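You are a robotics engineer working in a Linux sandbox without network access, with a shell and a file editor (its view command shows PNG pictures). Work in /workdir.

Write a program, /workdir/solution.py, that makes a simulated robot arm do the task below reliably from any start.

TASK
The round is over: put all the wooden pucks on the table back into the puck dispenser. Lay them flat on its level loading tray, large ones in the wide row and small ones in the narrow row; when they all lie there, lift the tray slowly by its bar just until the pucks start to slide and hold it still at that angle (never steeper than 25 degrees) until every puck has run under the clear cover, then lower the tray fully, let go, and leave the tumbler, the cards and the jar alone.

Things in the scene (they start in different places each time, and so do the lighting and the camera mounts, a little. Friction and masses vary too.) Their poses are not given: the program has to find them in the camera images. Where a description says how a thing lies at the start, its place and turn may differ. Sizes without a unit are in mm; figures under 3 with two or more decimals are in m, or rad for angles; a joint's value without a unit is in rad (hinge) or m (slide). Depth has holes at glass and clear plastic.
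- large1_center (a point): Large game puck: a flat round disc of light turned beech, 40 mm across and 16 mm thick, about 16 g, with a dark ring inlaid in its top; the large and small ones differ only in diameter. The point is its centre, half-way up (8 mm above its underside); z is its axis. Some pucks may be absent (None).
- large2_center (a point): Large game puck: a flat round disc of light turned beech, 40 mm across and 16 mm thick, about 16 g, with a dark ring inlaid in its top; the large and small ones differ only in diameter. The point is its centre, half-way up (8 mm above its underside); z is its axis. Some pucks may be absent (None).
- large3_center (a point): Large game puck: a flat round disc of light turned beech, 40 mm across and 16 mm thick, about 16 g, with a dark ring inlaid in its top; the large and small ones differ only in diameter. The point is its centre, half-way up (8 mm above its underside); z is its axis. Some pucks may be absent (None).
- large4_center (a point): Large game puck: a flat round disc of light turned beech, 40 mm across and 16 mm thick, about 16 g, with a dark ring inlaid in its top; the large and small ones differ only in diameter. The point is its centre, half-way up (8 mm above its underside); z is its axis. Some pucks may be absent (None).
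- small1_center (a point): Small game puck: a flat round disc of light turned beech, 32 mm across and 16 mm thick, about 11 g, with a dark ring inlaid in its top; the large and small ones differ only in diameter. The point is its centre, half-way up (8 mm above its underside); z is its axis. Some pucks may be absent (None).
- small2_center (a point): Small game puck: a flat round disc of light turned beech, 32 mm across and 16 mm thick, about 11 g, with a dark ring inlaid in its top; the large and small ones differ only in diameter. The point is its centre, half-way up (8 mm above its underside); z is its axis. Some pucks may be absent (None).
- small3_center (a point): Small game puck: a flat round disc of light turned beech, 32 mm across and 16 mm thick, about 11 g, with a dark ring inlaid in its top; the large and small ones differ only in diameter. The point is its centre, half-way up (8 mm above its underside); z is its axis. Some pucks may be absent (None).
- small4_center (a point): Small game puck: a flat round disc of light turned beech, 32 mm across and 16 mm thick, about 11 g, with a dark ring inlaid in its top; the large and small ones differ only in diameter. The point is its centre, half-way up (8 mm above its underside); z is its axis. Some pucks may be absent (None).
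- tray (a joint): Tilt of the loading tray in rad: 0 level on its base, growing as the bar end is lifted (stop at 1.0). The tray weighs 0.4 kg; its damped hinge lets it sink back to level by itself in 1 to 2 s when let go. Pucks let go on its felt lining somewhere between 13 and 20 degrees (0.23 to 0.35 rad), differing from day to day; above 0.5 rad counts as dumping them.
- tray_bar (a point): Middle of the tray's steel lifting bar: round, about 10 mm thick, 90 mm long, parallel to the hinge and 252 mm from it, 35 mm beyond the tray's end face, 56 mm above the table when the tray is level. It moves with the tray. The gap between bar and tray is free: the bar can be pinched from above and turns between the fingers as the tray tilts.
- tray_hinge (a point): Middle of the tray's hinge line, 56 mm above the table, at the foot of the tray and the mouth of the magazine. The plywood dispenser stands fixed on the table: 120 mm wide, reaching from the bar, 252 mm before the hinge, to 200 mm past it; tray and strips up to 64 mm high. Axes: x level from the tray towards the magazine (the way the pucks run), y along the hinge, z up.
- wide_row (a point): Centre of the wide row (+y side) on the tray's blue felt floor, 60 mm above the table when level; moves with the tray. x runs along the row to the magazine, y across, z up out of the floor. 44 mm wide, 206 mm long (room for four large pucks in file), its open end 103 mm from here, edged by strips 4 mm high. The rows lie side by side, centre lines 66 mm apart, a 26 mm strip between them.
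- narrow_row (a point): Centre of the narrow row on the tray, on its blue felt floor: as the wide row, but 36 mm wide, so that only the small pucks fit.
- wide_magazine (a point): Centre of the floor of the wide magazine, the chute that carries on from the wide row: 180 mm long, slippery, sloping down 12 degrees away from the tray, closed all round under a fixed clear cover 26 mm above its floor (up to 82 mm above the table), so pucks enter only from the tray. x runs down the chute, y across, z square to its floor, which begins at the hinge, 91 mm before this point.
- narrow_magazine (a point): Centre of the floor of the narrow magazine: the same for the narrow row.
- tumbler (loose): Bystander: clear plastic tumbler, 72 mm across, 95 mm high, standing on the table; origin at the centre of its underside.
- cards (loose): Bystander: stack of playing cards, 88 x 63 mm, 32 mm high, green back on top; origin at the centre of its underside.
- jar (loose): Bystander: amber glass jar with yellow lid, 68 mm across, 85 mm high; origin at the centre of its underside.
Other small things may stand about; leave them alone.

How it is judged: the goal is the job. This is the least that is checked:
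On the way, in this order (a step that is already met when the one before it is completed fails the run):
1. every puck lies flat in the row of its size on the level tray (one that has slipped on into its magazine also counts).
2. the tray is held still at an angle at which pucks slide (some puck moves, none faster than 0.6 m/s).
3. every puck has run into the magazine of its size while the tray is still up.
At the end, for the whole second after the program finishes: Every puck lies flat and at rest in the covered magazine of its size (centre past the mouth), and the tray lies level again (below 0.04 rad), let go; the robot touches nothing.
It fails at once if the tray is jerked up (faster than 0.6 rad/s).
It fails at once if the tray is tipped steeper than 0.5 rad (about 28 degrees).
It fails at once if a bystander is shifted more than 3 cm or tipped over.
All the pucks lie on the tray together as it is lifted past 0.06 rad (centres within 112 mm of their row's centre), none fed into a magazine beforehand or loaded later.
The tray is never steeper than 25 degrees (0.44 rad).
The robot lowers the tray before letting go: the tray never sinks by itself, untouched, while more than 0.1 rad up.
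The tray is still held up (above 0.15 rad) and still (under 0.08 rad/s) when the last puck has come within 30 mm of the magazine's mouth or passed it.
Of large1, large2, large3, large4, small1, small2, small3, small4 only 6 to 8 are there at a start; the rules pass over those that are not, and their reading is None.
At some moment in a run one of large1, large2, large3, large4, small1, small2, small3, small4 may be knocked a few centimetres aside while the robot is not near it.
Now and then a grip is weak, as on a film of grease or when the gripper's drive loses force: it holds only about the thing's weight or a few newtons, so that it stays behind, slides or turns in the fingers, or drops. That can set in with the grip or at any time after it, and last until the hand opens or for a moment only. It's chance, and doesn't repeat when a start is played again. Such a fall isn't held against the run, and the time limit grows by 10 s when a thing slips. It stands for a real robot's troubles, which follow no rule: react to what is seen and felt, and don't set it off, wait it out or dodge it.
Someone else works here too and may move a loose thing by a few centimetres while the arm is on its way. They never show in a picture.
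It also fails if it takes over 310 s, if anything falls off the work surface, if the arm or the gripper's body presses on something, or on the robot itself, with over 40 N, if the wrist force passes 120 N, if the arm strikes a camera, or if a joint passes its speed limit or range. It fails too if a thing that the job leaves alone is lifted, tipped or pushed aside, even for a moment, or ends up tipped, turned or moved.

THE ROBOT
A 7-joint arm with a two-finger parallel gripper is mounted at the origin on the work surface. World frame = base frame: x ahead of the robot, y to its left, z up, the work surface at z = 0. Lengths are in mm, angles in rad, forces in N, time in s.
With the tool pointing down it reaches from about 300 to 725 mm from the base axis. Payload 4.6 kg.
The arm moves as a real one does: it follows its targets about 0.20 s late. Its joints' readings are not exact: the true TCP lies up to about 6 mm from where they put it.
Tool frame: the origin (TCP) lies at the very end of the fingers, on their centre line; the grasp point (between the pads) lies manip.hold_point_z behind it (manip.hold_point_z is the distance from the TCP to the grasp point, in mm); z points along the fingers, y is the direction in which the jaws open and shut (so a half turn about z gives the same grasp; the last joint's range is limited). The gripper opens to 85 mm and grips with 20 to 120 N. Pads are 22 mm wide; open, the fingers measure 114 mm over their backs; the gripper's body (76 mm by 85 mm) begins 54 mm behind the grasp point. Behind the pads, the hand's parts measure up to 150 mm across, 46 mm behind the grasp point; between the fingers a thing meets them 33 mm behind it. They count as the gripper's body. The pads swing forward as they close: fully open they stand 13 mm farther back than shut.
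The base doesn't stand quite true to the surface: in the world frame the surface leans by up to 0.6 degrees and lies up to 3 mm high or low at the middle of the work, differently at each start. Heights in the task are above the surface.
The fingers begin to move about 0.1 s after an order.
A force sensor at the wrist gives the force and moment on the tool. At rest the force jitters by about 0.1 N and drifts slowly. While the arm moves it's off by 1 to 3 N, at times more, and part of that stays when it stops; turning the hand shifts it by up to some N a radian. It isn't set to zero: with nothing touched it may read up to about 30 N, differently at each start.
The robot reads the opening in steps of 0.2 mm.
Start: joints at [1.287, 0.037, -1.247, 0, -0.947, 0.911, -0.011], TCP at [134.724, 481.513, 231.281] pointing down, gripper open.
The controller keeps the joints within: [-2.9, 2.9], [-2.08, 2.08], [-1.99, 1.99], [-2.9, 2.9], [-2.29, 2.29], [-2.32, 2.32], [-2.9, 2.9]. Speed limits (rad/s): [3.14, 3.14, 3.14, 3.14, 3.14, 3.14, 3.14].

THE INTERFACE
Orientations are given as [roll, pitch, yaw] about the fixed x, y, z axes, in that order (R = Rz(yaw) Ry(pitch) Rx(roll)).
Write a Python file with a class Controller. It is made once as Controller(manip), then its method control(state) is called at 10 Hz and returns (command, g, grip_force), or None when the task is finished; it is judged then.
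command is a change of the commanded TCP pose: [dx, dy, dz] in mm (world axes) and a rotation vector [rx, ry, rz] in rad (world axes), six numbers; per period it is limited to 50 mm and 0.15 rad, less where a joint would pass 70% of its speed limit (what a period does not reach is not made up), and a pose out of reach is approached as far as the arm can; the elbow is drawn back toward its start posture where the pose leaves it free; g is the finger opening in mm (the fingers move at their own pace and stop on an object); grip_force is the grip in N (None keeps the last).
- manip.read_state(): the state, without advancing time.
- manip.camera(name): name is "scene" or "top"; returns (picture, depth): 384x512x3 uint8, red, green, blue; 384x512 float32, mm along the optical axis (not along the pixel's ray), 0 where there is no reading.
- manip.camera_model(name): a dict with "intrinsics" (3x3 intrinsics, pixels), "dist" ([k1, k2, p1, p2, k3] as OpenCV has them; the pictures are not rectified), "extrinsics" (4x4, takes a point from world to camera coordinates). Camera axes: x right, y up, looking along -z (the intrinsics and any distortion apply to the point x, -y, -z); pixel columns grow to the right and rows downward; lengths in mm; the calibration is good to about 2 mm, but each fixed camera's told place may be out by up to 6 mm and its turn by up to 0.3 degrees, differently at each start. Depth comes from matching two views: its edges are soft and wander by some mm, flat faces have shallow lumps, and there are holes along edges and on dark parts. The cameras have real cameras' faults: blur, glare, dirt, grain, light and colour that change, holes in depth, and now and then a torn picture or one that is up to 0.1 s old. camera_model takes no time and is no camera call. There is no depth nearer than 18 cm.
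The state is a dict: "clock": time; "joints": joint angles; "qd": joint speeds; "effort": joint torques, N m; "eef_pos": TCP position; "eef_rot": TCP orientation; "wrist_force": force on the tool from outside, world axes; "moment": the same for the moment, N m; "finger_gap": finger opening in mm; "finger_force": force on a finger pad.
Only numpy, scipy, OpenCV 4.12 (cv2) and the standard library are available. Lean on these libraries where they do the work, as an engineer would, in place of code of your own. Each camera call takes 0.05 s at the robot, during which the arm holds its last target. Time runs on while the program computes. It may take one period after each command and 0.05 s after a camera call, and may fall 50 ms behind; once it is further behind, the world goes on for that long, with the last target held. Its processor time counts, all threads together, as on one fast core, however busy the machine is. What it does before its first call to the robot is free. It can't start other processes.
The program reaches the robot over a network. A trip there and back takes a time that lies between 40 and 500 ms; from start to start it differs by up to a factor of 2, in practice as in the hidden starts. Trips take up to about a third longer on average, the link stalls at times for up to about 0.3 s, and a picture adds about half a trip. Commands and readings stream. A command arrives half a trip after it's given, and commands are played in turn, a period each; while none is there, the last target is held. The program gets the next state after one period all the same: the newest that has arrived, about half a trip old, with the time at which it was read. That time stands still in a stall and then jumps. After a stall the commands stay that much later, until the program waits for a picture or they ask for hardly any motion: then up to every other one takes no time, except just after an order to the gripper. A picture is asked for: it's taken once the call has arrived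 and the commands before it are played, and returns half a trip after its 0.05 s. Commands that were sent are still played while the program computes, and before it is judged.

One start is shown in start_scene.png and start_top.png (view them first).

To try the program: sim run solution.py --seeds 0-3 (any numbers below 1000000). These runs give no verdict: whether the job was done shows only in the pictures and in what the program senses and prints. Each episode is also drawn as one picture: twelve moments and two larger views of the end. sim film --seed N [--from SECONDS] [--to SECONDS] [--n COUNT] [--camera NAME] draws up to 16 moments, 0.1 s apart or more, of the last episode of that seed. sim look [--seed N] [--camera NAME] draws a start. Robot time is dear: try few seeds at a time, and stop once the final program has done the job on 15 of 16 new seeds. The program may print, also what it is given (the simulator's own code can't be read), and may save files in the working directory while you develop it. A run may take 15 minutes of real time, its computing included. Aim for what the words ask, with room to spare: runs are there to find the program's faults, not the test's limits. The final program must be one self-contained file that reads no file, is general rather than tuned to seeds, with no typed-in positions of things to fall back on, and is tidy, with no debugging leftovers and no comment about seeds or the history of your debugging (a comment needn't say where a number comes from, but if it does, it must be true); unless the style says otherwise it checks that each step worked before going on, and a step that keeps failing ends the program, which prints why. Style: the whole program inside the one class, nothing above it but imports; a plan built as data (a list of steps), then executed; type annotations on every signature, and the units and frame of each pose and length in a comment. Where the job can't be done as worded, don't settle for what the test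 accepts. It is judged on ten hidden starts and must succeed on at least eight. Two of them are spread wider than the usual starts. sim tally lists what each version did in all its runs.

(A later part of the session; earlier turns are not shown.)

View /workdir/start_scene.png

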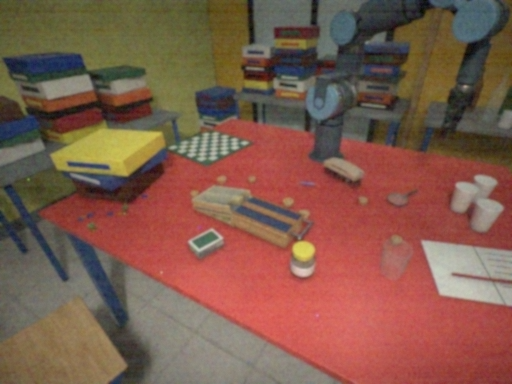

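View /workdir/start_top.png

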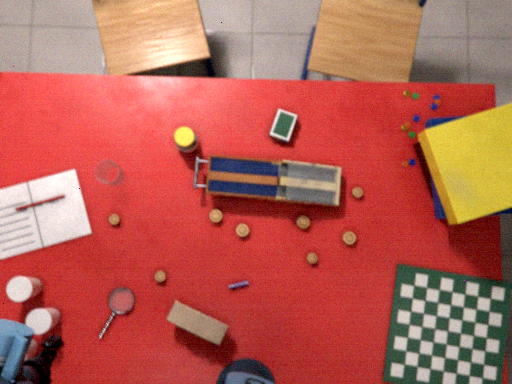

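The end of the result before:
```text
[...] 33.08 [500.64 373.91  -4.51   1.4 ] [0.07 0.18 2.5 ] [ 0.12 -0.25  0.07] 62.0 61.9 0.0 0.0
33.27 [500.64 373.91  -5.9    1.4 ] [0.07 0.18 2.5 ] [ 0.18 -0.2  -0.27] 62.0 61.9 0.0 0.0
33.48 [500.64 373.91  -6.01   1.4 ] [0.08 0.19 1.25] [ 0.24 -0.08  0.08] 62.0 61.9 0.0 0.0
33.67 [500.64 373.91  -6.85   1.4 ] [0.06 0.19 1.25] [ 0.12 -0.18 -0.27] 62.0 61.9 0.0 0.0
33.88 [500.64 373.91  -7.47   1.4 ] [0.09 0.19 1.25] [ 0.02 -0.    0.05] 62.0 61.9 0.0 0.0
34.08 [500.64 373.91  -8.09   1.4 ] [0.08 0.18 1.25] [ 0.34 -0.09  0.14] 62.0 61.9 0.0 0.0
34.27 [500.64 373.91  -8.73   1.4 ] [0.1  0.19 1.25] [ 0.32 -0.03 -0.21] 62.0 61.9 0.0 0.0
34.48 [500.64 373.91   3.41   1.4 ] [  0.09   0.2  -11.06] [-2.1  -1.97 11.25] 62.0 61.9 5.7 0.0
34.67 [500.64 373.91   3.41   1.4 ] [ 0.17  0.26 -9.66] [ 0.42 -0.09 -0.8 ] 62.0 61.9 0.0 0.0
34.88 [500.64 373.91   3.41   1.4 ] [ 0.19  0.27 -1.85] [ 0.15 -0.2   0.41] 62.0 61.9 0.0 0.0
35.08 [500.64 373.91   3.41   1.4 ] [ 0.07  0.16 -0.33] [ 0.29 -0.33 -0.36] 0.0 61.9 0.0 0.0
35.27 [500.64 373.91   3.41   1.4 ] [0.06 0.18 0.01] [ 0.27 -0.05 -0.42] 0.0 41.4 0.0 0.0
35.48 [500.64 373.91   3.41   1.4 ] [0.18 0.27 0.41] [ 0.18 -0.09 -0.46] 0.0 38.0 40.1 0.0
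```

```bash
cd /workdir; python3 - <<'E'
s=open('solution.py').read()
def R(a,b,n=1):
    global s
    assert s.count(a)>=1,a
    s=s.replace(a,b)
R('''    STIFFNESS = 23.0  # N/mm, of the hand against a hard surface
''','''    PAD_GIVE = 2.0  # the opening reads this much less than a gripped puck's size
    STIFFNESS_DOWN, STIFFNESS_SIDEWAYS = 23.0, 6.0  # N/mm, fingertips on a hard surface
''')
R('''        origin, sent = start[:3], 0.0
''','''        origin, sent = start[:3], 0.0
        stiffness = self.STIFFNESS_DOWN if direction[2] else self.STIFFNESS_SIDEWAYS
''')
R('force / self.STIFFNESS','force / stiffness')
R('''way: float, lead: float,
               brisk_way''','''way: float, brisk_way''')
R('''way: float, lead: float,
              brisk_way''','''way: float, brisk_way''')
R('''within `lead` mm of the arm's reported place, half that after
        `brisk_way` mm''','''within LEAD of the arm's reported place, half that after
        `brisk_way` mm''')
R('(lead if done < brisk_way else lead / 2)','self.LEAD * (1.0 if done < brisk_way else 0.5)')
R('self._creep(direction, way, lead, brisk_way)','self._creep(direction, way, brisk_way)')
R('''    TRAVEL_Z =''','''    DOWN = np.array([0.0, 0.0, -1.0])
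    LEAD = 4.0  # mm, the most the target runs ahead of the arm while feeling for a contact
    TRAVEL_Z =''')
R('self._feel(-along, 35.0, 2.0)','self._feel(-along, 35.0)')
R('self._feel(np.array([0.0, 0.0, -1.0]), depth, 1.5)','self._feel(self.DOWN, depth, depth - 10.0)')
R('30.0, None)','40.0, None)')
R('2 * play + 2.0, 2.0)','2 * play + 2.0)')
R('8.0, 2.0)','8.0)')
R('''        down = np.array([0.0, 0.0, -1.0])
''','')
R('self._feel(down, margin + 25.0, 2.5, margin + 11.0)','self._feel(self.DOWN, margin + 28.0, margin + 11.0)')
R('self._creep(down, way, 2.5)','self._creep(self.DOWN, way)')
R('self._feel(down, way + 8.0, 2.5, way - 3.0)','self._feel(self.DOWN, way + 8.0, way - 5.0)')
R('self._creep(np.array([0.0, 0.0, -1.0]), 27.0, 3.0)','self._creep(self.DOWN, 27.0)')
R('abs(s - self.state["finger_gap"])','abs(s - self.PAD_GIVE - self.state["finger_gap"])')
R('abs(self.state["finger_gap"] - self.held[0]) > 3.5','abs(self.state["finger_gap"] + self.PAD_GIVE - self.held[0]) > 3.0')
R('''            yield from self._tilt_to(0.0, 0.12)
            yield from self._settle()
''','''            yield from self._tilt_to(0.065, 0.12)
            yield from self._creep(self.DOWN, 22.0, 10.0)
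''')
R('''            shift = np.r_[along * (1 - np.cos(self.tilt)), np.sin(self.tilt), 0.0]
''','''            strain = (self.state["wrist_force"] - self.unloaded)[:2] @ along
            self.bar_pose[:2] += along * np.clip(0.02 * strain, -0.2, 0.2)
            shift = np.r_[along * (1 - np.cos(self.tilt)), np.sin(self.tilt), 0.0]
''')
R('''        yield from self._settle()
        start, zero''','''        yield from self._settle(1.2)
        start, zero''')
open('solution.py','w').write(s)
t=open('dev/tail.py').read()
t=t.replace('''        if r is None or st['clock']>305:
''','''        if r is None or st['clock']>325:
''')
open('dev/tail.py','w').write(t)
E
sed -i 's/while self.tilt < 0.36/while self.tilt < 0.27/' solution.py
cat solution.py dev/tail.py dev/extra.py > dev/run.py; sim run dev/run.py --seeds 2
```

```text
seed 2: ran (169.27 s, 1.33 s of it while the program computed)
  peaks (forces smoothed over 0.04 s; joint_speed as a share of its limit): {'wrist_N': 32.65, 'joint_speed': 0.42}; upsets: ['small4 knocked at 56.4 s', 'large1 was moved 19 mm at 67.0 s']
  printed:
    /workdir/data/r_218599834.pkl
    0.1   seen 7 []
    7.0   creep [ 0.  0. -1.] 40.0 [687.74  78.26  56.39]
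    8.4   creep [ 0.99 -0.16  0.  ] 32.6 [694.36  77.14  57.67]
    9.9   creep [-0.99  0.16 -0.  ] 8.0 [666.08  82.19  58.19]
    12.2   creep [ 0.16  0.99 -0.  ] 35.0 [683.75 100.39  58.24]
    14.4   creep [ 0.  0. -1.] 10.0 [659.01 -47.29  55.35]
    15.6   creep [ 0.99 -0.16  0.  ] 32.6 [673.44 -49.56  56.6 ]
    17.1   creep [-0.99  0.16 -0.  ] 8.0 [645.25 -44.62  57.15]
    17.1 tray [627.66 -92.36  -1.74] arm-seen [-6.95  1.45  2.36] floor [-8.07  3.77 54.84] cam slope -8.771603409547758 shift -11.9
    22.5   creep [ 0.  0. -1.] 34.0 [500.58 373.61  -7.23]
    24.1 picked [508.53 372.22] 40.0 16.0 gap 37.8 shift -11.4
    28.8   creep [ 0.  0. -1.] 28.0 [681.06  83.81  62.07]
    29.6 placed [-182.   31.] excess 0.9
    32.1   seen 7 [(40, -182.0, 31.0)]
    37.6   creep [ 0.  0. -1.] 34.0 [507.63  -8.3   -9.2 ]
    39.2 picked [514.66  -9.67] 40.0 16.0 gap 37.8 shift -10.7
    45.3   creep [ 0.  0. -1.] 28.0 [673.3   36.45  61.88]
    46.1 placed [-134.   31.] excess 1.1
    48.6   seen 7 [(40, -182.0, 31.0), (40, -134.0, 31.0)]
    54.2   creep [ 0.  0. -1.] 34.0 [458.76 -72.06  -9.19]
    55.8 picked [465.63 -73.3 ] 40.0 16.0 gap 37.8 shift -9.9
    60.7   creep [ 0.  0. -1.] 28.0 [665.51 -10.91  61.94]
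    61.5 placed [-86.  31.] excess 1.6
    64.1   seen 7 [(40, -182.0, 31.0), (40, -134.0, 31.0), (40, -86.0, 31.0)]
    69.3   creep [ 0.  0. -1.] 34.0 [ 502.28 -317.54    3.71]
    69 s, lay every puck in its row: a finger came down on something
    72.9   seen 7 [(40, -182.0, 31.0), (40, -134.0, 31.0), (40, -86.0, 31.0)]
    79.9   creep [ 0.  0. -1.] 34.0 [ 521.36 -327.46  -11.72]
    81.5 picked [ 527.65 -328.86] 40.0 16.0 gap 37.8 shift -9.9
    86.8   creep [ 0.  0. -1.] 28.0 [657.68 -58.24  61.49]
    87.6 placed [-38.  31.] excess 1.5
    90.3   seen 7 [(40, -182.0, 31.0), (40, -134.0, 31.0), (40, -86.0, 31.0), (40, -38.0, 31.0)]
    95.7   creep [ 0.  0. -1.] 34.0 [440.25  68.4   -6.66]
    97.2 picked [447.5   67.19] 32.0 16.0 gap 29.8 shift -9.7
    101.5   creep [ 0.  0. -1.] 28.0 [616.57  98.48  63.22]
    102.3 placed [-186.  -35.] excess 1.5
    104.5   seen 7 [(40, -182.0, 31.0), (40, -134.0, 31.0), (40, -86.0, 31.0), (40, -38.0, 31.0), (32, -186.0, -35.0)]
    110.5   creep [ 0.  0. -1.] 34.0 [ 403.22 -202.21   -8.46]
    112.1 picked [ 409.82 -203.3 ] 32.0 16.0 gap 29.8 shift -9.3
    117.3   creep [ 0.  0. -1.] 28.0 [608.95  51.18  63.25]
    118.1 placed [-138.  -35.] excess 1.9
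    120.4   seen 7 [(40, -182.0, 31.0), (40, -134.0, 31.0), (40, -86.0, 31.0), (40, -38.0, 31.0), (32, -186.0, -35.0), (32, -138.0, -35.0)]
    128.1   creep [ 0.  0. -1.] 34.0 [ 612.13 -350.4   -10.68]
    130.0 picked [ 618.25 -351.94] 32.0 16.0 gap 29.8 shift -10.1
    134.9   creep [ 0.  0. -1.] 28.0 [601.03   3.78  67.52]
    135.7   creep [ 0.  0. -1.] 16.5 [602.13   3.79  67.39]
    136.6   creep [ 0.  0. -1.] 16.4 [599.32   3.8   67.61]
    137.5   creep [ 0.  0. -1.] 16.6 [601.15   3.78  67.58]
    138.3 placed [-90. -35.] excess 6.6
    140.7   seen 7 [(40, -182.0, 31.0), (40, -134.0, 31.0), (40, -86.0, 31.0), (40, -38.0, 31.0), (32, -186.0, -35.0), (32, -138.0, -35.0), (32, -90.0, -35.0)]
    146.5   creep [ 0.  0. -1.] 27.0 None
    150.4 tilt 0.198 [ 5.47 -1.13 -4.42] 9.454
    151.4 tilt 0.206 [ 5.36 -1.17 -4.31] 9.454
    152.4 tilt 0.214 [ 5.54 -0.4  -2.42] 9.454
    153.5 tilt 0.222 [ 5.44 -0.67 -2.35] 9.454
    154.5 tilt 0.23 [ 5.23 -0.85 -2.6 ] 9.454
    155.5 tilt 0.238 [ 5.49 -0.6  -2.64] 9.454
    156.6 tilt 0.246 [ 5.62 -0.95 -2.82] 9.454
    157.6 tilt 0.254 [ 5.8  -1.07 -2.97] 9.454
    158.6 tilt 0.262 [ 5.78 -0.96 -3.09] 9.454
    159.6 tilt 0.27 [ 5.83 -0.85 -3.21] 9.454
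    164.2   creep [ 0.  0. -1.] 22.0 [661.32 155.63  39.26]
    167.4   seen 0 []
    Done: 7 pucks are in the magazines and the tray is level
seed 2 drawn, picture: /workdir/pics/film_10_2.png
1 run
```

```bash
cd /workdir; sed -i "s/round(tilt,3))/round(tilt,3),np.array([(st['eef_rot'][0]%6.283185-3.141593)*1000,st['eef_rot'][1]*1000,(st['eef_rot'][2]-t[3])*1000]))/" dev/lg.py; python3 dev/lg.py data/r_218599834.pkl 122 139 2;  python3 dev/lg.py data/r_218599834.pkl 143 167 4
```

```text
122.18 [478.23 257.23 171.33   1.41] [-86.53  70.44   8.22] [-0.37  0.15 -0.3 ] 54.0 54.0 0.0 0.0 [ 0.12  0.08 -0.03]
122.38 [524.47 203.8  166.34   1.41] [-79.06  84.08   8.22] [-0.1   0.81 -0.11] 54.0 54.0 0.0 0.0 [ 0.11  0.04 -0.05]
122.58 [564.55 142.8  161.36   1.41] [-69.54  96.9    8.21] [-0.24  1.29 -0.16] 54.0 54.0 0.0 0.0 [ 0.12  0.02 -0.05]
122.78 [597.3   74.98 156.37   1.41] [-58.06 108.59   8.21] [ 1.21  1.05 -0.45] 54.0 54.0 0.0 0.0 [0.14 0.02 0.01]
122.98 [621.64   1.25 151.38   1.41] [-44.73 118.87   8.19] [ 0.13 -0.38 -0.65] 54.0 54.0 0.0 0.0 [ 0.15 -0.01 -0.05]
123.18 [636.62 -77.32 146.4    1.41] [-29.78 127.47   8.17] [-0.47  0.55 -0.02] 54.0 54.0 0.0 0.0 [ 0.23 -0.02 -0.  ]
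123.38 [ 641.42 -159.51  141.41    1.41] [-13.37 134.09   8.17] [ 0.69  0.17 -0.08] 54.0 54.0 0.0 0.0 [ 0.21 -0.02  0.  ]
123.58 [ 635.39 -243.96  136.42    1.41] [  4.23 138.56   8.15] [-1.05  0.28  0.81] 54.0 54.0 0.0 0.0 [ 0.19 -0.04 -0.  ]
123.78 [ 620.84 -318.59  132.06    1.41] [ 19.89 130.05   7.53] [ 1.31  0.02 -0.87] 54.0 54.0 0.0 0.0 [ 0.23 -0.08 -0.01]
123.98 [ 611.9  -350.51  130.19    1.41] [19.32 79.56  4.46] [ 0.15  0.22 -0.88] 54.0 54.0 0.0 0.0 [ 0.21 -0.09 -0.54]
124.18 [ 611.9  -350.51  106.76    1.41] [ 6.25 22.38 24.34] [ 0.21 -1.14  0.41] 54.0 54.0 0.0 0.0 [ 0.34  0.05 -1.72]
124.38 [ 611.9  -350.51   59.9     1.41] [ 1.29  3.46 62.31] [-0.32 -0.31  0.07] 54.0 54.0 0.0 0.0 [-0.64  0.44 -0.65]
124.58 [ 611.9  -350.51   20.84    1.41] [ 0.88  0.94 67.28] [ 0.41 -0.7  -0.66] 54.0 54.0 0.0 0.0 [-0.11  0.22  0.76]
124.78 [ 611.9  -350.51   13.03    1.41] [ 0.49  0.79 31.89] [-1.   -0.42 -1.94] 54.0 54.0 0.0 0.0 [ 1.06 -0.24  1.02]
124.98 [ 611.9  -350.51   13.03    1.41] [0.01 0.59 6.35] [-0.24 -0.3  -0.98] 54.0 54.0 0.0 0.0 [ 1.11 -0.27  0.51]
125.18 [ 611.9  -350.51   13.03    1.41] [0.32 0.1  1.5 ] [ 0.16  0.18 -0.63] 54.0 54.0 0.0 0.0 [-0.45  0.33  0.16]
125.38 [ 611.9  -350.51    9.73    1.41] [ 0.63 -0.2   4.  ] [ 0.09  0.01 -0.26] 54.0 54.0 0.0 0.0 [-1.4   0.7   0.03]
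125.58 [ 611.9  -350.51    7.3     1.41] [0.27 0.   4.  ] [-0.42  0.17  0.01] 54.0 54.0 0.0 0.0 [-0.5   0.36  0.03]
125.78 [ 611.9  -350.51    5.23    1.41] [0.14 0.08 4.  ] [ 0.46  0.17 -0.25] 54.0 54.0 0.0 0.0 [-0.18  0.23  0.02]
125.98 [ 611.9  -350.51    2.82    1.41] [0.06 0.13 4.  ] [ 0.08  0.01 -0.13] 54.0 54.0 0.0 0.0 [0.03 0.15 0.01]
126.18 [ 611.9  -350.51    0.53    1.41] [0.06 0.12 4.  ] [-0.16 -0.11  0.16] 54.0 54.0 0.0 0.0 [ 0.02  0.16 -0.01]
126.38 [ 611.9  -350.51   -1.78    1.41] [0.02 0.15 4.  ] [ 0.38 -0.05 -0.68] 54.0 54.0 0.0 0.0 [0.11 0.12 0.02]
126.58 [ 611.9  -350.51   -4.12    1.41] [-0.04  0.19  4.  ] [ 0.71  0.25 -0.28] 54.0 54.0 0.0 0.0 [0.26 0.05 0.01]
126.78 [ 611.9  -350.51   -6.48    1.41] [-0.15  0.28  4.  ] [ 0.43  0.35 -0.62] 54.0 54.0 0.0 0.0 [ 0.53 -0.11 -0.  ]
126.98 [ 611.9  -350.51   -7.67    1.41] [-0.19  0.36  2.82] [ 0.09  0.25 -0.  ] 54.0 54.0 0.0 0.0 [ 0.66 -0.26  0.01]
127.18 [ 611.9  -350.51   -8.9     1.41] [-0.04  0.26  2.  ] [ 0.27  0.23 -0.1 ] 54.0 54.0 0.0 0.0 [ 0.29 -0.11  0.01]
127.38 [ 611.9  -350.51   -9.79    1.41] [0.12 0.18 2.  ] [ 0.34  0.22 -0.07] 54.0 54.0 0.0 0.0 [-0.1   0.03  0.01]
127.58 [ 611.9  -350.51  -10.94    1.41] [0.15 0.15 2.  ] [-0.02  0.2  -0.23] 54.0 54.0 0.0 0.0 [-0.18  0.07 -0.01]
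127.78 [ 611.9  -350.51  -11.99    1.41] [0.2  0.13 2.  ] [0.31 0.35 0.11] 54.0 54.0 0.0 0.0 [-0.28  0.12  0.01]
127.98 [ 611.9  -350.51   -9.68    1.41] [ 0.22  0.11 -1.3 ] [-0.86  0.54  6.58] 54.0 54.0 3.4 0.0 [-0.34  0.12 -0.02]
128.18 [ 611.9  -350.51   -0.95    1.41] [  0.21   0.1  -10.08] [-1.61  1.22 12.31] 54.0 54.0 6.2 0.0 [-0.32  0.12 -0.03]
128.38 [ 611.9  -350.51   -0.95    1.41] [-0.2   0.35 -4.32] [ 0.73 -0.43 -0.72] 54.0 54.0 0.0 0.0 [ 0.72 -0.26 -0.  ]
128.58 [ 611.9  -350.51   -0.95    1.41] [ 0.07  0.19 -0.69] [ 0.42  0.12 -0.47] 0.0 54.0 0.0 0.0 [ 0.01 -0.01 -0.02]
128.78 [ 611.9  -350.51   -0.95    1.41] [ 0.05  0.22 -0.08] [ 0.24  0.08 -0.4 ] 0.0 46.9 0.0 0.0 [ 0.08 -0.05 -0.01]
128.98 [ 611.9  -350.51   -0.95    1.41] [0.19 0.12 0.43] [ 0.33  0.05 -0.57] 0.0 29.8 39.5 0.0 [-0.29  0.13 -0.01]
129.18 [ 611.9  -350.51   -0.95    1.41] [0.06 0.19 0.38] [ 0.15  0.2  -0.29] 0.0 31.1 12.3 0.0 [ 0.02 -0.01 -0.02]
129.38 [ 611.9  -350.51   -0.95    1.41] [-0.02  0.25  0.36] [ 0.06 -0.1  -0.39] 0.0 31.5 7.8 0.0 [ 0.21 -0.08  0.01]
129.58 [ 611.9  -350.51    7.38    1.41] [-0.11  0.29 -8.01] [ 0.21 -0.05 -0.41] 20.0 31.5 7.8 0.0 [ 0.43 -0.15  0.01]
129.78 [ 611.9  -350.51   21.27    1.41] [  0.01   0.21 -19.38] [ 0.1  -0.05 -1.23] 20.0 29.8 39.5 0.0 [ 0.24 -0.08 -0.03]
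129.98 [ 611.9  -350.51   33.1     1.41] [  0.22   0.11 -19.45] [ 0.25 -0.05  0.01] 20.0 29.8 39.5 0.0 [-0.26  0.08  0.  ]
130.18 [ 611.9  -350.51   78.36    1.41] [  0.06   0.19 -54.07] [-0.02  0.25 -1.13] 20.0 29.8 39.5 0.0 [ 0.13 -0.06 -0.02]
130.38 [ 611.9  -350.51  123.62    1.41] [  0.02   0.24 -73.15] [ 0.83  0.13 -0.47] 20.0 29.8 39.5 0.0 [ 1.03 -0.38  0.02]
130.58 [ 617.6  -342.61  132.67    1.41] [ -4.8   -8.17 -35.51] [ 0.11 -0.65  0.57] 20.0 31.8 1.0 0.0 [-1.05  0.42  0.01]
130.78 [ 644.5  -301.82  132.67    1.41] [-31.02 -47.49  -6.29] [-0.06 -0.19 -0.33] 20.0 29.0 39.4 0.0 [-1.32  0.52 -0.42]
130.98 [ 681.85 -232.29  132.67    1.41] [-53.8  -94.96  -0.58] [-0.86 -0.51  1.27] 20.0 29.0 39.4 0.0 [ 0.2  -0.04 -1.42]
131.18 [ 711.62 -158.17  132.67    1.41] [ -51.85 -116.86    0.01] [-0.15 -0.29 -1.33] 20.0 29.0 39.5 0.0 [ 0.73 -0.17 -0.53]
131.38 [733.26 -80.3  132.67   1.41] [ -40.   -125.61    0.11] [-0.16  0.43 -0.47] 20.0 29.0 39.5 0.0 [ 0.74 -0.1   0.37]
131.58 [742.45 -30.13 132.67   1.41] [ -22.39 -100.56    0.08] [ 1.33  0.7  -0.37] 20.0 29.0 39.5 0.0 [ 0.84 -0.01  0.59]
131.78 [734.96 -18.23 132.64   1.41] [  1.62 -44.52   0.07] [ 0.64  0.04 -0.04] 20.0 29.0 39.5 0.0 [ 0.74 -0.09  1.89]
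131.98 [690.32 -10.04 132.47   1.41] [ 50.27 -17.19   0.23] [1.5  0.63 0.2 ] 20.0 29.0 39.5 0.0 [ 0.24 -0.17  1.82]
132.18 [627.68  -0.12 132.23   1.41] [ 91.21 -15.94   0.82] [ 1.24 -0.04 -0.12] 20.0 29.0 39.5 0.0 [-0.31 -0.23 -0.09]
132.38 [600.8    3.58 132.12   1.41] [66.01 -9.49  2.35] [-0.   -0.02 -1.43] 20.0 29.0 39.5 0.0 [ 0.15 -0.19 -0.37]
132.58 [600.8    3.58 115.08   1.41] [19.98 -2.48 18.98] [-0.74 -0.03 -0.57] 20.0 29.0 39.5 0.0 [ 0.3  -0.16 -0.25]
132.78 [600.8    3.58  86.68   1.41] [ 3.84 -0.28 40.02] [-0.49 -0.12  0.87] 20.0 29.0 39.5 0.0 [-0.93 -0.34 -0.24]
132.98 [600.8    3.58  81.     1.41] [ 0.43  0.09 22.06] [ 0.07  0.46 -0.61] 20.0 29.0 39.5 0.0 [ 0.62 -0.09 -0.21]
133.18 [600.8    3.58  81.     1.41] [-0.11  0.2   4.51] [ 0.23  0.26 -0.17] 20.0 29.0 39.5 0.0 [ 0.92 -0.03 -0.11]
133.38 [600.8    3.58  78.01   1.41] [0.15 0.27 4.  ] [ 0.3   0.19 -0.1 ] 20.0 29.0 39.5 0.0 [-0.08 -0.2  -0.02]
133.58 [600.8    3.58  76.75   1.41] [0.24 0.29 4.  ] [0.21 0.22 0.02] 20.0 29.0 39.5 0.0 [-0.4  -0.27 -0.  ]
133.78 [600.8    3.58  74.14   1.41] [0.07 0.28 4.  ] [ 0.49 -0.04 -0.25] 20.0 29.0 39.5 0.0 [ 0.07 -0.19  0.  ]
133.98 [600.8    3.58  71.85   1.41] [0.08 0.28 4.  ] [-0.24  0.06 -0.4 ] 20.0 29.0 39.5 0.0 [ 0.02 -0.19  0.02]
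134.18 [600.8    3.58  69.58   1.41] [0.09 0.28 4.  ] [ 0.18  0.05 -0.44] 20.0 29.0 39.5 0.0 [-0.   -0.18  0.02]
134.38 [600.8    3.58  67.22   1.41] [0.07 0.26 4.  ] [ 0.66  0.35 -0.2 ] 20.0 29.0 39.5 0.0 [ 0.06 -0.14  0.  ]
134.58 [600.8    3.58  64.93   1.41] [0.07 0.19 4.  ] [0.2  0.29 0.02] 20.0 29.0 39.5 0.0 [ 0.03 -0.03 -0.02]
134.78 [600.8    3.58  68.52   1.41] [ 0.23  0.2  -1.5 ] [-2.27  0.48 11.3 ] 20.0 29.0 40.7 0.0 [-0.36 -0.06  0.02]
134.98 [602.28   3.34  69.52   1.41] [-0.63  0.44 -2.69] [-4.    0.08 20.61] 20.0 29.0 41.9 0.0 [-1.92 -0.33 -0.  ]
135.18 [602.28   3.34  69.52   1.41] [-0.75  0.46 -1.5 ] [-0.09  0.1  -0.19] 20.0 29.0 39.5 0.0 [-0.79 -0.15  0.02]
135.38 [602.28   3.34  64.96   1.41] [0.07 0.45 4.37] [ 0.04  0.01 -0.21] 20.0 29.0 39.5 0.0 [-0.58 -0.1   0.01]
135.58 [602.28   3.34  68.39   1.41] [-0.15  0.45 -1.23] [0.5  0.4  5.01] 20.0 29.0 40.0 0.0 [ 0.63  0.07 -0.01]
135.78 [599.32   3.83  69.39   1.41] [ 3.25 -0.07 -2.41] [-2.57  0.58 13.3 ] 20.0 29.0 41.1 0.0 [-0.47 -0.02  0.01]
135.98 [599.32   3.83  69.39   1.41] [ 2.68 -0.06 -0.96] [ 0.82  0.27 -0.25] 20.0 29.0 39.5 0.0 [-0.41 -0.03  0.03]
136.18 [599.32   3.83  65.35   1.41] [ 0.48 -0.05  4.19] [ 0.2   0.16 -0.33] 20.0 29.0 39.5 0.0 [0.31 0.08 0.02]
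136.38 [599.32   3.83  63.29   1.41] [-0.1  -0.05  4.  ] [ 0.51  0.34 -0.32] 20.0 29.0 39.5 0.0 [0.21 0.05 0.05]
136.58 [599.32   3.83  69.61   1.41] [ 0.4  -0.03 -2.78] [-4.34  0.23 23.61] 20.0 29.0 42.1 0.0 [-1.3  -0.18 -0.07]
136.78 [600.8    3.58  69.61   1.41] [-0.97  0.21 -2.4 ] [0.41 0.18 0.17] 20.0 29.0 39.8 0.0 [-1.37 -0.18 -0.07]
136.98 [600.8    3.58  65.27   1.41] [-0.57  0.21  4.  ] [ 0.05 -0.03 -0.36] 20.0 29.0 39.5 0.0 [-0.16  0.02 -0.08]
137.18 [600.8    3.58  64.88   1.41] [-0.5   0.21  4.  ] [ 0.22  0.11 -0.26] 20.0 29.0 39.5 0.0 [ 1.13  0.24 -0.07]
137.38 [600.8    3.58  68.58   1.41] [ 0.35  0.2  -1.55] [-2.21  0.06 12.36] 20.0 29.0 40.9 0.0 [-0.53 -0.04 -0.05]
137.58 [600.8    3.58  67.58   1.41] [ 0.8   0.23 -0.69] [-4.06 -0.12 19.15] 42.0 29.0 41.8 0.0 [-1.69 -0.24 -0.04]
137.78 [600.8    3.58  67.58   1.41] [ 0.65  0.22 -0.52] [-0.18  0.4  -0.35] 42.0 36.0 0.0 0.0 [-1.16 -0.16 -0.07]
137.98 [600.8    3.58  80.08   1.41] [ -0.04   0.21 -13.02] [ 0.27 -0.21 -0.59] 42.0 42.1 0.0 0.0 [ 0.48  0.11 -0.06]
138.18 [600.8    3.58  92.58   1.41] [ -0.09   0.21 -20.3 ] [ 0.09 -0.65 -0.35] 42.0 42.1 0.0 0.0 [ 0.61  0.13 -0.08]
138.38 [600.8    3.58 112.8    1.41] [  0.28   0.21 -27.04] [ 0.52 -0.2  -0.43] 42.0 42.1 0.0 0.0 [-0.38 -0.03 -0.08]
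138.58 [600.8    3.58 133.03   1.41] [  0.02   0.22 -33.58] [-0.46 -0.4  -0.68] 42.0 42.1 0.0 0.0 [ 0.43  0.11 -0.06]
138.78 [592.25  34.77 135.98   1.41] [  8.99 -30.97 -14.21] [-0.43 -0.45 -0.36] 42.0 42.1 0.0 0.0 [-0.68 -0.1  -0.07]
138.98 [566.23 103.95 142.88   1.41] [ 32.1  -88.26  -9.74] [ 1.25 -0.79 -0.45] 42.0 42.1 0.0 0.0 [-1.41 -0.1  -0.87]
143.18 [661.66 157.74  87.81  -0.16] [-5.1   7.46 44.67] [-0.4  -1.27  0.96] 28.0 28.0 0.0 0.0 [-0.09 -0.23 20.85]
143.58 [661.66 157.74  64.87  -0.16] [-0.32  0.66 14.52] [-0.18 -0.22 -0.25] 28.0 28.0 0.0 0.0 [-0.64  1.14  1.09]
143.98 [661.66 157.74  61.71  -0.16] [0.31 0.25 4.  ] [-0.14 -0.23  0.17] 28.0 28.0 0.0 0.0 [ 0.1  -0.62  0.11]
144.38 [661.66 157.74  58.    -0.16] [0.22 0.16 4.  ] [-0.58 -0.16 -0.28] 28.0 28.0 0.0 0.0 [-0.02 -0.31  0.03]
144.78 [661.66 157.74  53.37  -0.16] [-0.05  0.16  4.  ] [-0.28 -0.23 -0.26] 28.0 28.0 0.0 0.0 [-0.12  0.28  0.01]
145.18 [661.66 157.74  48.68  -0.16] [0.02 0.17 4.  ] [-0.37 -0.36 -0.11] 28.0 28.0 0.0 0.0 [-0.05  0.13 -0.01]
145.58 [661.66 157.74  44.07  -0.16] [0.07 0.19 4.  ] [-0.28 -0.45 -0.09] 28.0 28.0 0.0 0.0 [-0.01  0.01  0.01]
145.98 [661.66 157.74  39.43  -0.16] [0.07 0.18 4.  ] [-0.45 -0.4  -0.25] 28.0 28.0 0.0 0.0 [-0.02  0.02  0.  ]
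146.38 [661.66 157.74  37.87  -0.16] [0.06 0.19 1.12] [-0.38 -0.29  0.15] 28.0 28.0 0.0 0.0 [0.   0.05 0.  ]
146.78 [661.66 157.74  37.87  -0.16] [-0.05 -2.14  0.23] [-7.93 10.41 15.49] 0.0 9.5 45.8 0.0 [-2.56  0.75 -1.81]
147.18 [661.56 157.12  41.86  -0.16] [ 0.01 -1.27 -3.74] [ -5.41 -12.42  16.66] 0.0 9.5 46.0 0.016 [-2.2   0.85 -1.67]
147.58 [661.42 156.27  49.84  -0.16] [ 0.1  -0.48 -8.39] [ 0.43 -6.62 -3.74] 0.0 9.5 43.7 0.048 [-1.67  0.62 -1.97]
147.98 [661.27 155.39  57.8   -0.16] [ 0.25  0.13 -8.04] [ 1.05 -4.5  -4.66] 0.0 9.5 43.6 0.079 [-0.9   0.24 -1.42]
148.38 [661.1  154.32  65.74  -0.16] [ 0.4   0.71 -7.34] [ 1.87 -4.48 -5.19] 0.0 9.5 43.5 0.111 [-0.33 -0.14 -0.82]
148.78 [660.89 153.06  73.66  -0.16] [ 0.49  1.14 -6.83] [ 2.8  -3.78 -6.09] 0.0 9.5 43.3 0.143 [ 0.04 -0.4  -0.43]
149.18 [660.66 151.65  81.54  -0.16] [ 0.6   1.45 -6.47] [ 3.42 -2.49 -5.93] 0.0 9.5 43.1 0.174 [ 0.33 -0.68 -0.21]
149.58 [660.52 150.8   85.68  -0.16] [ 0.56  1.03 -2.78] [ 4.53 -1.87 -5.42] 0.0 9.5 42.9 0.191 [ 0.53 -0.86 -0.07]
149.98 [660.45 150.41  87.44  -0.16] [ 0.54  0.8  -1.17] [ 4.76 -1.84 -4.36] 0.0 9.5 43.0 0.198 [ 0.62 -0.96  0.  ]
150.38 [660.44 150.36  87.66  -0.16] [ 0.49  0.6  -0.02] [ 5.05 -1.28 -4.56] 0.0 9.5 42.9 0.199 [ 0.68 -0.97  0.05]
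151.02 [660.38 149.99  89.42  -0.16] [ 0.55  0.78 -1.02] [ 5.41 -1.12 -4.94] 0.0 9.5 42.8 0.206 [ 0.67 -1.05  0.01]
151.42 [660.37 149.94  89.64  -0.16] [0.53 0.59 0.03] [ 4.94 -1.32 -4.45] 0.0 9.5 42.8 0.207 [ 0.69 -1.07  0.02]
152.04 [660.29 149.45  91.39  -0.16] [ 0.51  0.81 -0.91] [ 4.4  -2.28 -2.81] 0.0 9.5 43.1 0.214 [ 0.62 -0.93  0.03]
152.44 [660.29 149.42  91.61  -0.16] [0.45 0.56 0.15] [ 5.11 -0.55 -2.56] 0.0 9.5 43.1 0.215 [ 0.61 -0.9   0.16]
153.07 [660.23 149.07  93.36  -0.16] [ 0.47  0.78 -0.91] [ 4.91 -0.57 -2.59] 0.0 9.5 43.1 0.222 [ 0.64 -0.88  0.16]
153.47 [660.22 149.03  93.57  -0.16] [0.44 0.56 0.13] [ 5.01 -0.82 -2.48] 0.0 9.5 43.1 0.223 [ 0.62 -0.87  0.15]
154.10 [660.16 148.65  95.32  -0.16] [ 0.48  0.79 -0.93] [ 4.96 -0.84 -2.69] 0.0 9.5 43.1 0.23 [ 0.62 -0.89  0.17]
154.50 [660.15 148.6   95.54  -0.16] [0.43 0.55 0.09] [ 4.81 -1.   -2.73] 0.0 9.5 43.1 0.231 [ 0.6  -0.85  0.12]
155.12 [660.09 148.2   97.28  -0.16] [ 0.49  0.8  -0.95] [ 5.   -0.89 -2.88] 0.0 9.5 43.1 0.238 [ 0.63 -0.86  0.12]
155.53 [660.08 148.15  97.5   -0.16] [0.45 0.55 0.1 ] [ 5.06 -0.75 -2.78] 0.0 9.5 43.1 0.239 [ 0.65 -0.88  0.07]
156.15 [660.01 147.74  99.24  -0.16] [ 0.5   0.8  -0.97] [ 5.12 -0.85 -3.03] 0.0 9.5 43.0 0.246 [ 0.63 -0.88  0.1 ]
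156.55 [660.   147.69  99.46  -0.16] [0.46 0.53 0.08] [ 5.19 -1.1  -2.96] 0.0 9.5 43.0 0.247 [ 0.62 -0.9   0.07]
157.18 [659.93 147.27 101.19  -0.16] [ 0.51  0.8  -0.98] [ 5.04 -0.5  -3.24] 0.0 9.5 43.0 0.254 [ 0.63 -0.92  0.11]
157.58 [659.92 147.21 101.41  -0.16] [0.48 0.54 0.08] [ 5.37 -1.22 -3.11] 0.0 9.5 43.0 0.255 [ 0.64 -0.95  0.1 ]
158.21 [659.85 146.78 103.14  -0.16] [ 0.54  0.8  -0.98] [ 5.48 -0.84 -3.54] 0.0 9.5 43.0 0.262 [ 0.66 -0.96  0.1 ]
158.61 [659.84 146.72 103.36  -0.16] [0.49 0.53 0.06] [ 5.36 -1.11 -3.23] 0.0 9.5 43.0 0.263 [ 0.64 -0.95  0.07]
159.23 [659.77 146.26 105.09  -0.16] [ 0.53  0.83 -1.  ] [ 5.51 -1.12 -3.56] 0.0 9.5 43.0 0.27 [ 0.65 -0.92  0.08]
159.63 [659.81 146.51 104.16  -0.16] [0.45 0.23 1.21] [ 5.41 -1.   -3.35] 0.0 9.5 43.0 0.266 [ 0.66 -1.    0.08]
160.26 [660.23 149.08  93.96  -0.16] [ 0.07 -2.12 10.52] [ 5.08  1.56 -2.01] 0.0 9.5 43.1 0.224 [ 0.88 -1.07  0.29]
160.66 [660.64 151.52  82.71  -0.16] [ 0.03 -1.91 10.79] [ 4.48  0.58 -0.63] 0.0 9.5 43.3 0.179 [ 0.91 -0.71 -0.02]
161.06 [660.93 153.31  71.37  -0.16] [ 0.02 -1.4  10.37] [ 5.12 -1.5  -0.11] 0.0 9.5 43.3 0.133 [ 0.71 -0.28 -0.12]
161.46 [661.13 154.55  59.96  -0.16] [ 0.05 -1.02 10.44] [ 4.46 -1.27  0.9 ] 0.0 9.5 43.4 0.088 [ 0.61 -0.11 -0.19]
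161.86 [661.2  154.94  54.24  -0.16] [ 0.09 -0.15  4.55] [ 4.83 -1.63  0.73] 0.0 9.5 43.2 0.065 [ 0.47  0.05 -0.11]
162.26 [661.2  154.94  50.84  -0.16] [0.11 0.15 4.  ] [ 3.93 -1.76  0.03] 0.0 9.5 43.0 0.065 [ 0.45  0.14 -0.08]
162.66 [661.2  154.94  46.41  -0.16] [0.14 0.38 4.  ] [ 4.55 -0.09  0.5 ] 0.0 9.5 43.0 0.065 [ 0.4  -0.1   0.15]
163.06 [661.2  154.94  41.9   -0.16] [0.12 0.55 4.  ] [4.51 1.44 0.52] 0.0 9.5 43.1 0.065 [ 0.43 -0.16  0.39]
163.46 [661.2  154.94  39.71  -0.16] [0.11 0.65 2.  ] [4.42 2.31 0.32] 0.0 9.5 43.2 0.065 [ 0.47 -0.15  0.5 ]
163.86 [661.2  154.94  37.78  -0.16] [0.11 0.66 2.  ] [4.33 2.2  0.28] 0.0 9.5 43.2 0.065 [ 0.44 -0.18  0.53]
164.26 [661.2  154.94  40.26  -0.16] [ 0.14  0.68 -1.36] [-0.02  0.68 11.74] 28.0 9.5 44.5 0.0 [ 0.5  -0.29  0.44]
164.66 [661.2  154.94  60.26  -0.16] [ -0.53   0.58 -19.96] [-0.1  -0.11 -0.31] 28.0 28.0 0.0 0.0 [-0.18  1.44  0.52]
165.06 [661.2  154.94  89.05  -0.16] [  0.25   0.41 -21.72] [-0.46 -0.61 -0.29] 28.0 28.0 0.0 0.0 [ 0.16 -0.36  0.17]
165.46 [655.   164.   134.07  -0.16] [  6.37  -8.86 -30.21] [ 0.93 -0.41 -0.61] 28.0 28.0 0.0 0.0 [-0.16  0.4  -0.09]
165.86 [564.5  267.37 147.68  -0.16] [ 78.32 -86.56 -11.77] [ 0.49 -0.7  -0.61] 28.0 28.0 0.0 0.0 [-0.25 -0.13 -1.74]
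166.26 [435.56 355.68 164.42  -0.16] [107.12 -69.   -12.62] [-0.58  0.97 -0.21] 28.0 28.0 0.0 0.0 [-0.42  0.15  0.27]
166.66 [300.06 400.03 181.16  -0.16] [111.75 -33.1  -12.61] [-0.78  0.65  0.78] 28.0 28.0 0.0 0.0 [-0.38 -0.    0.47]
```

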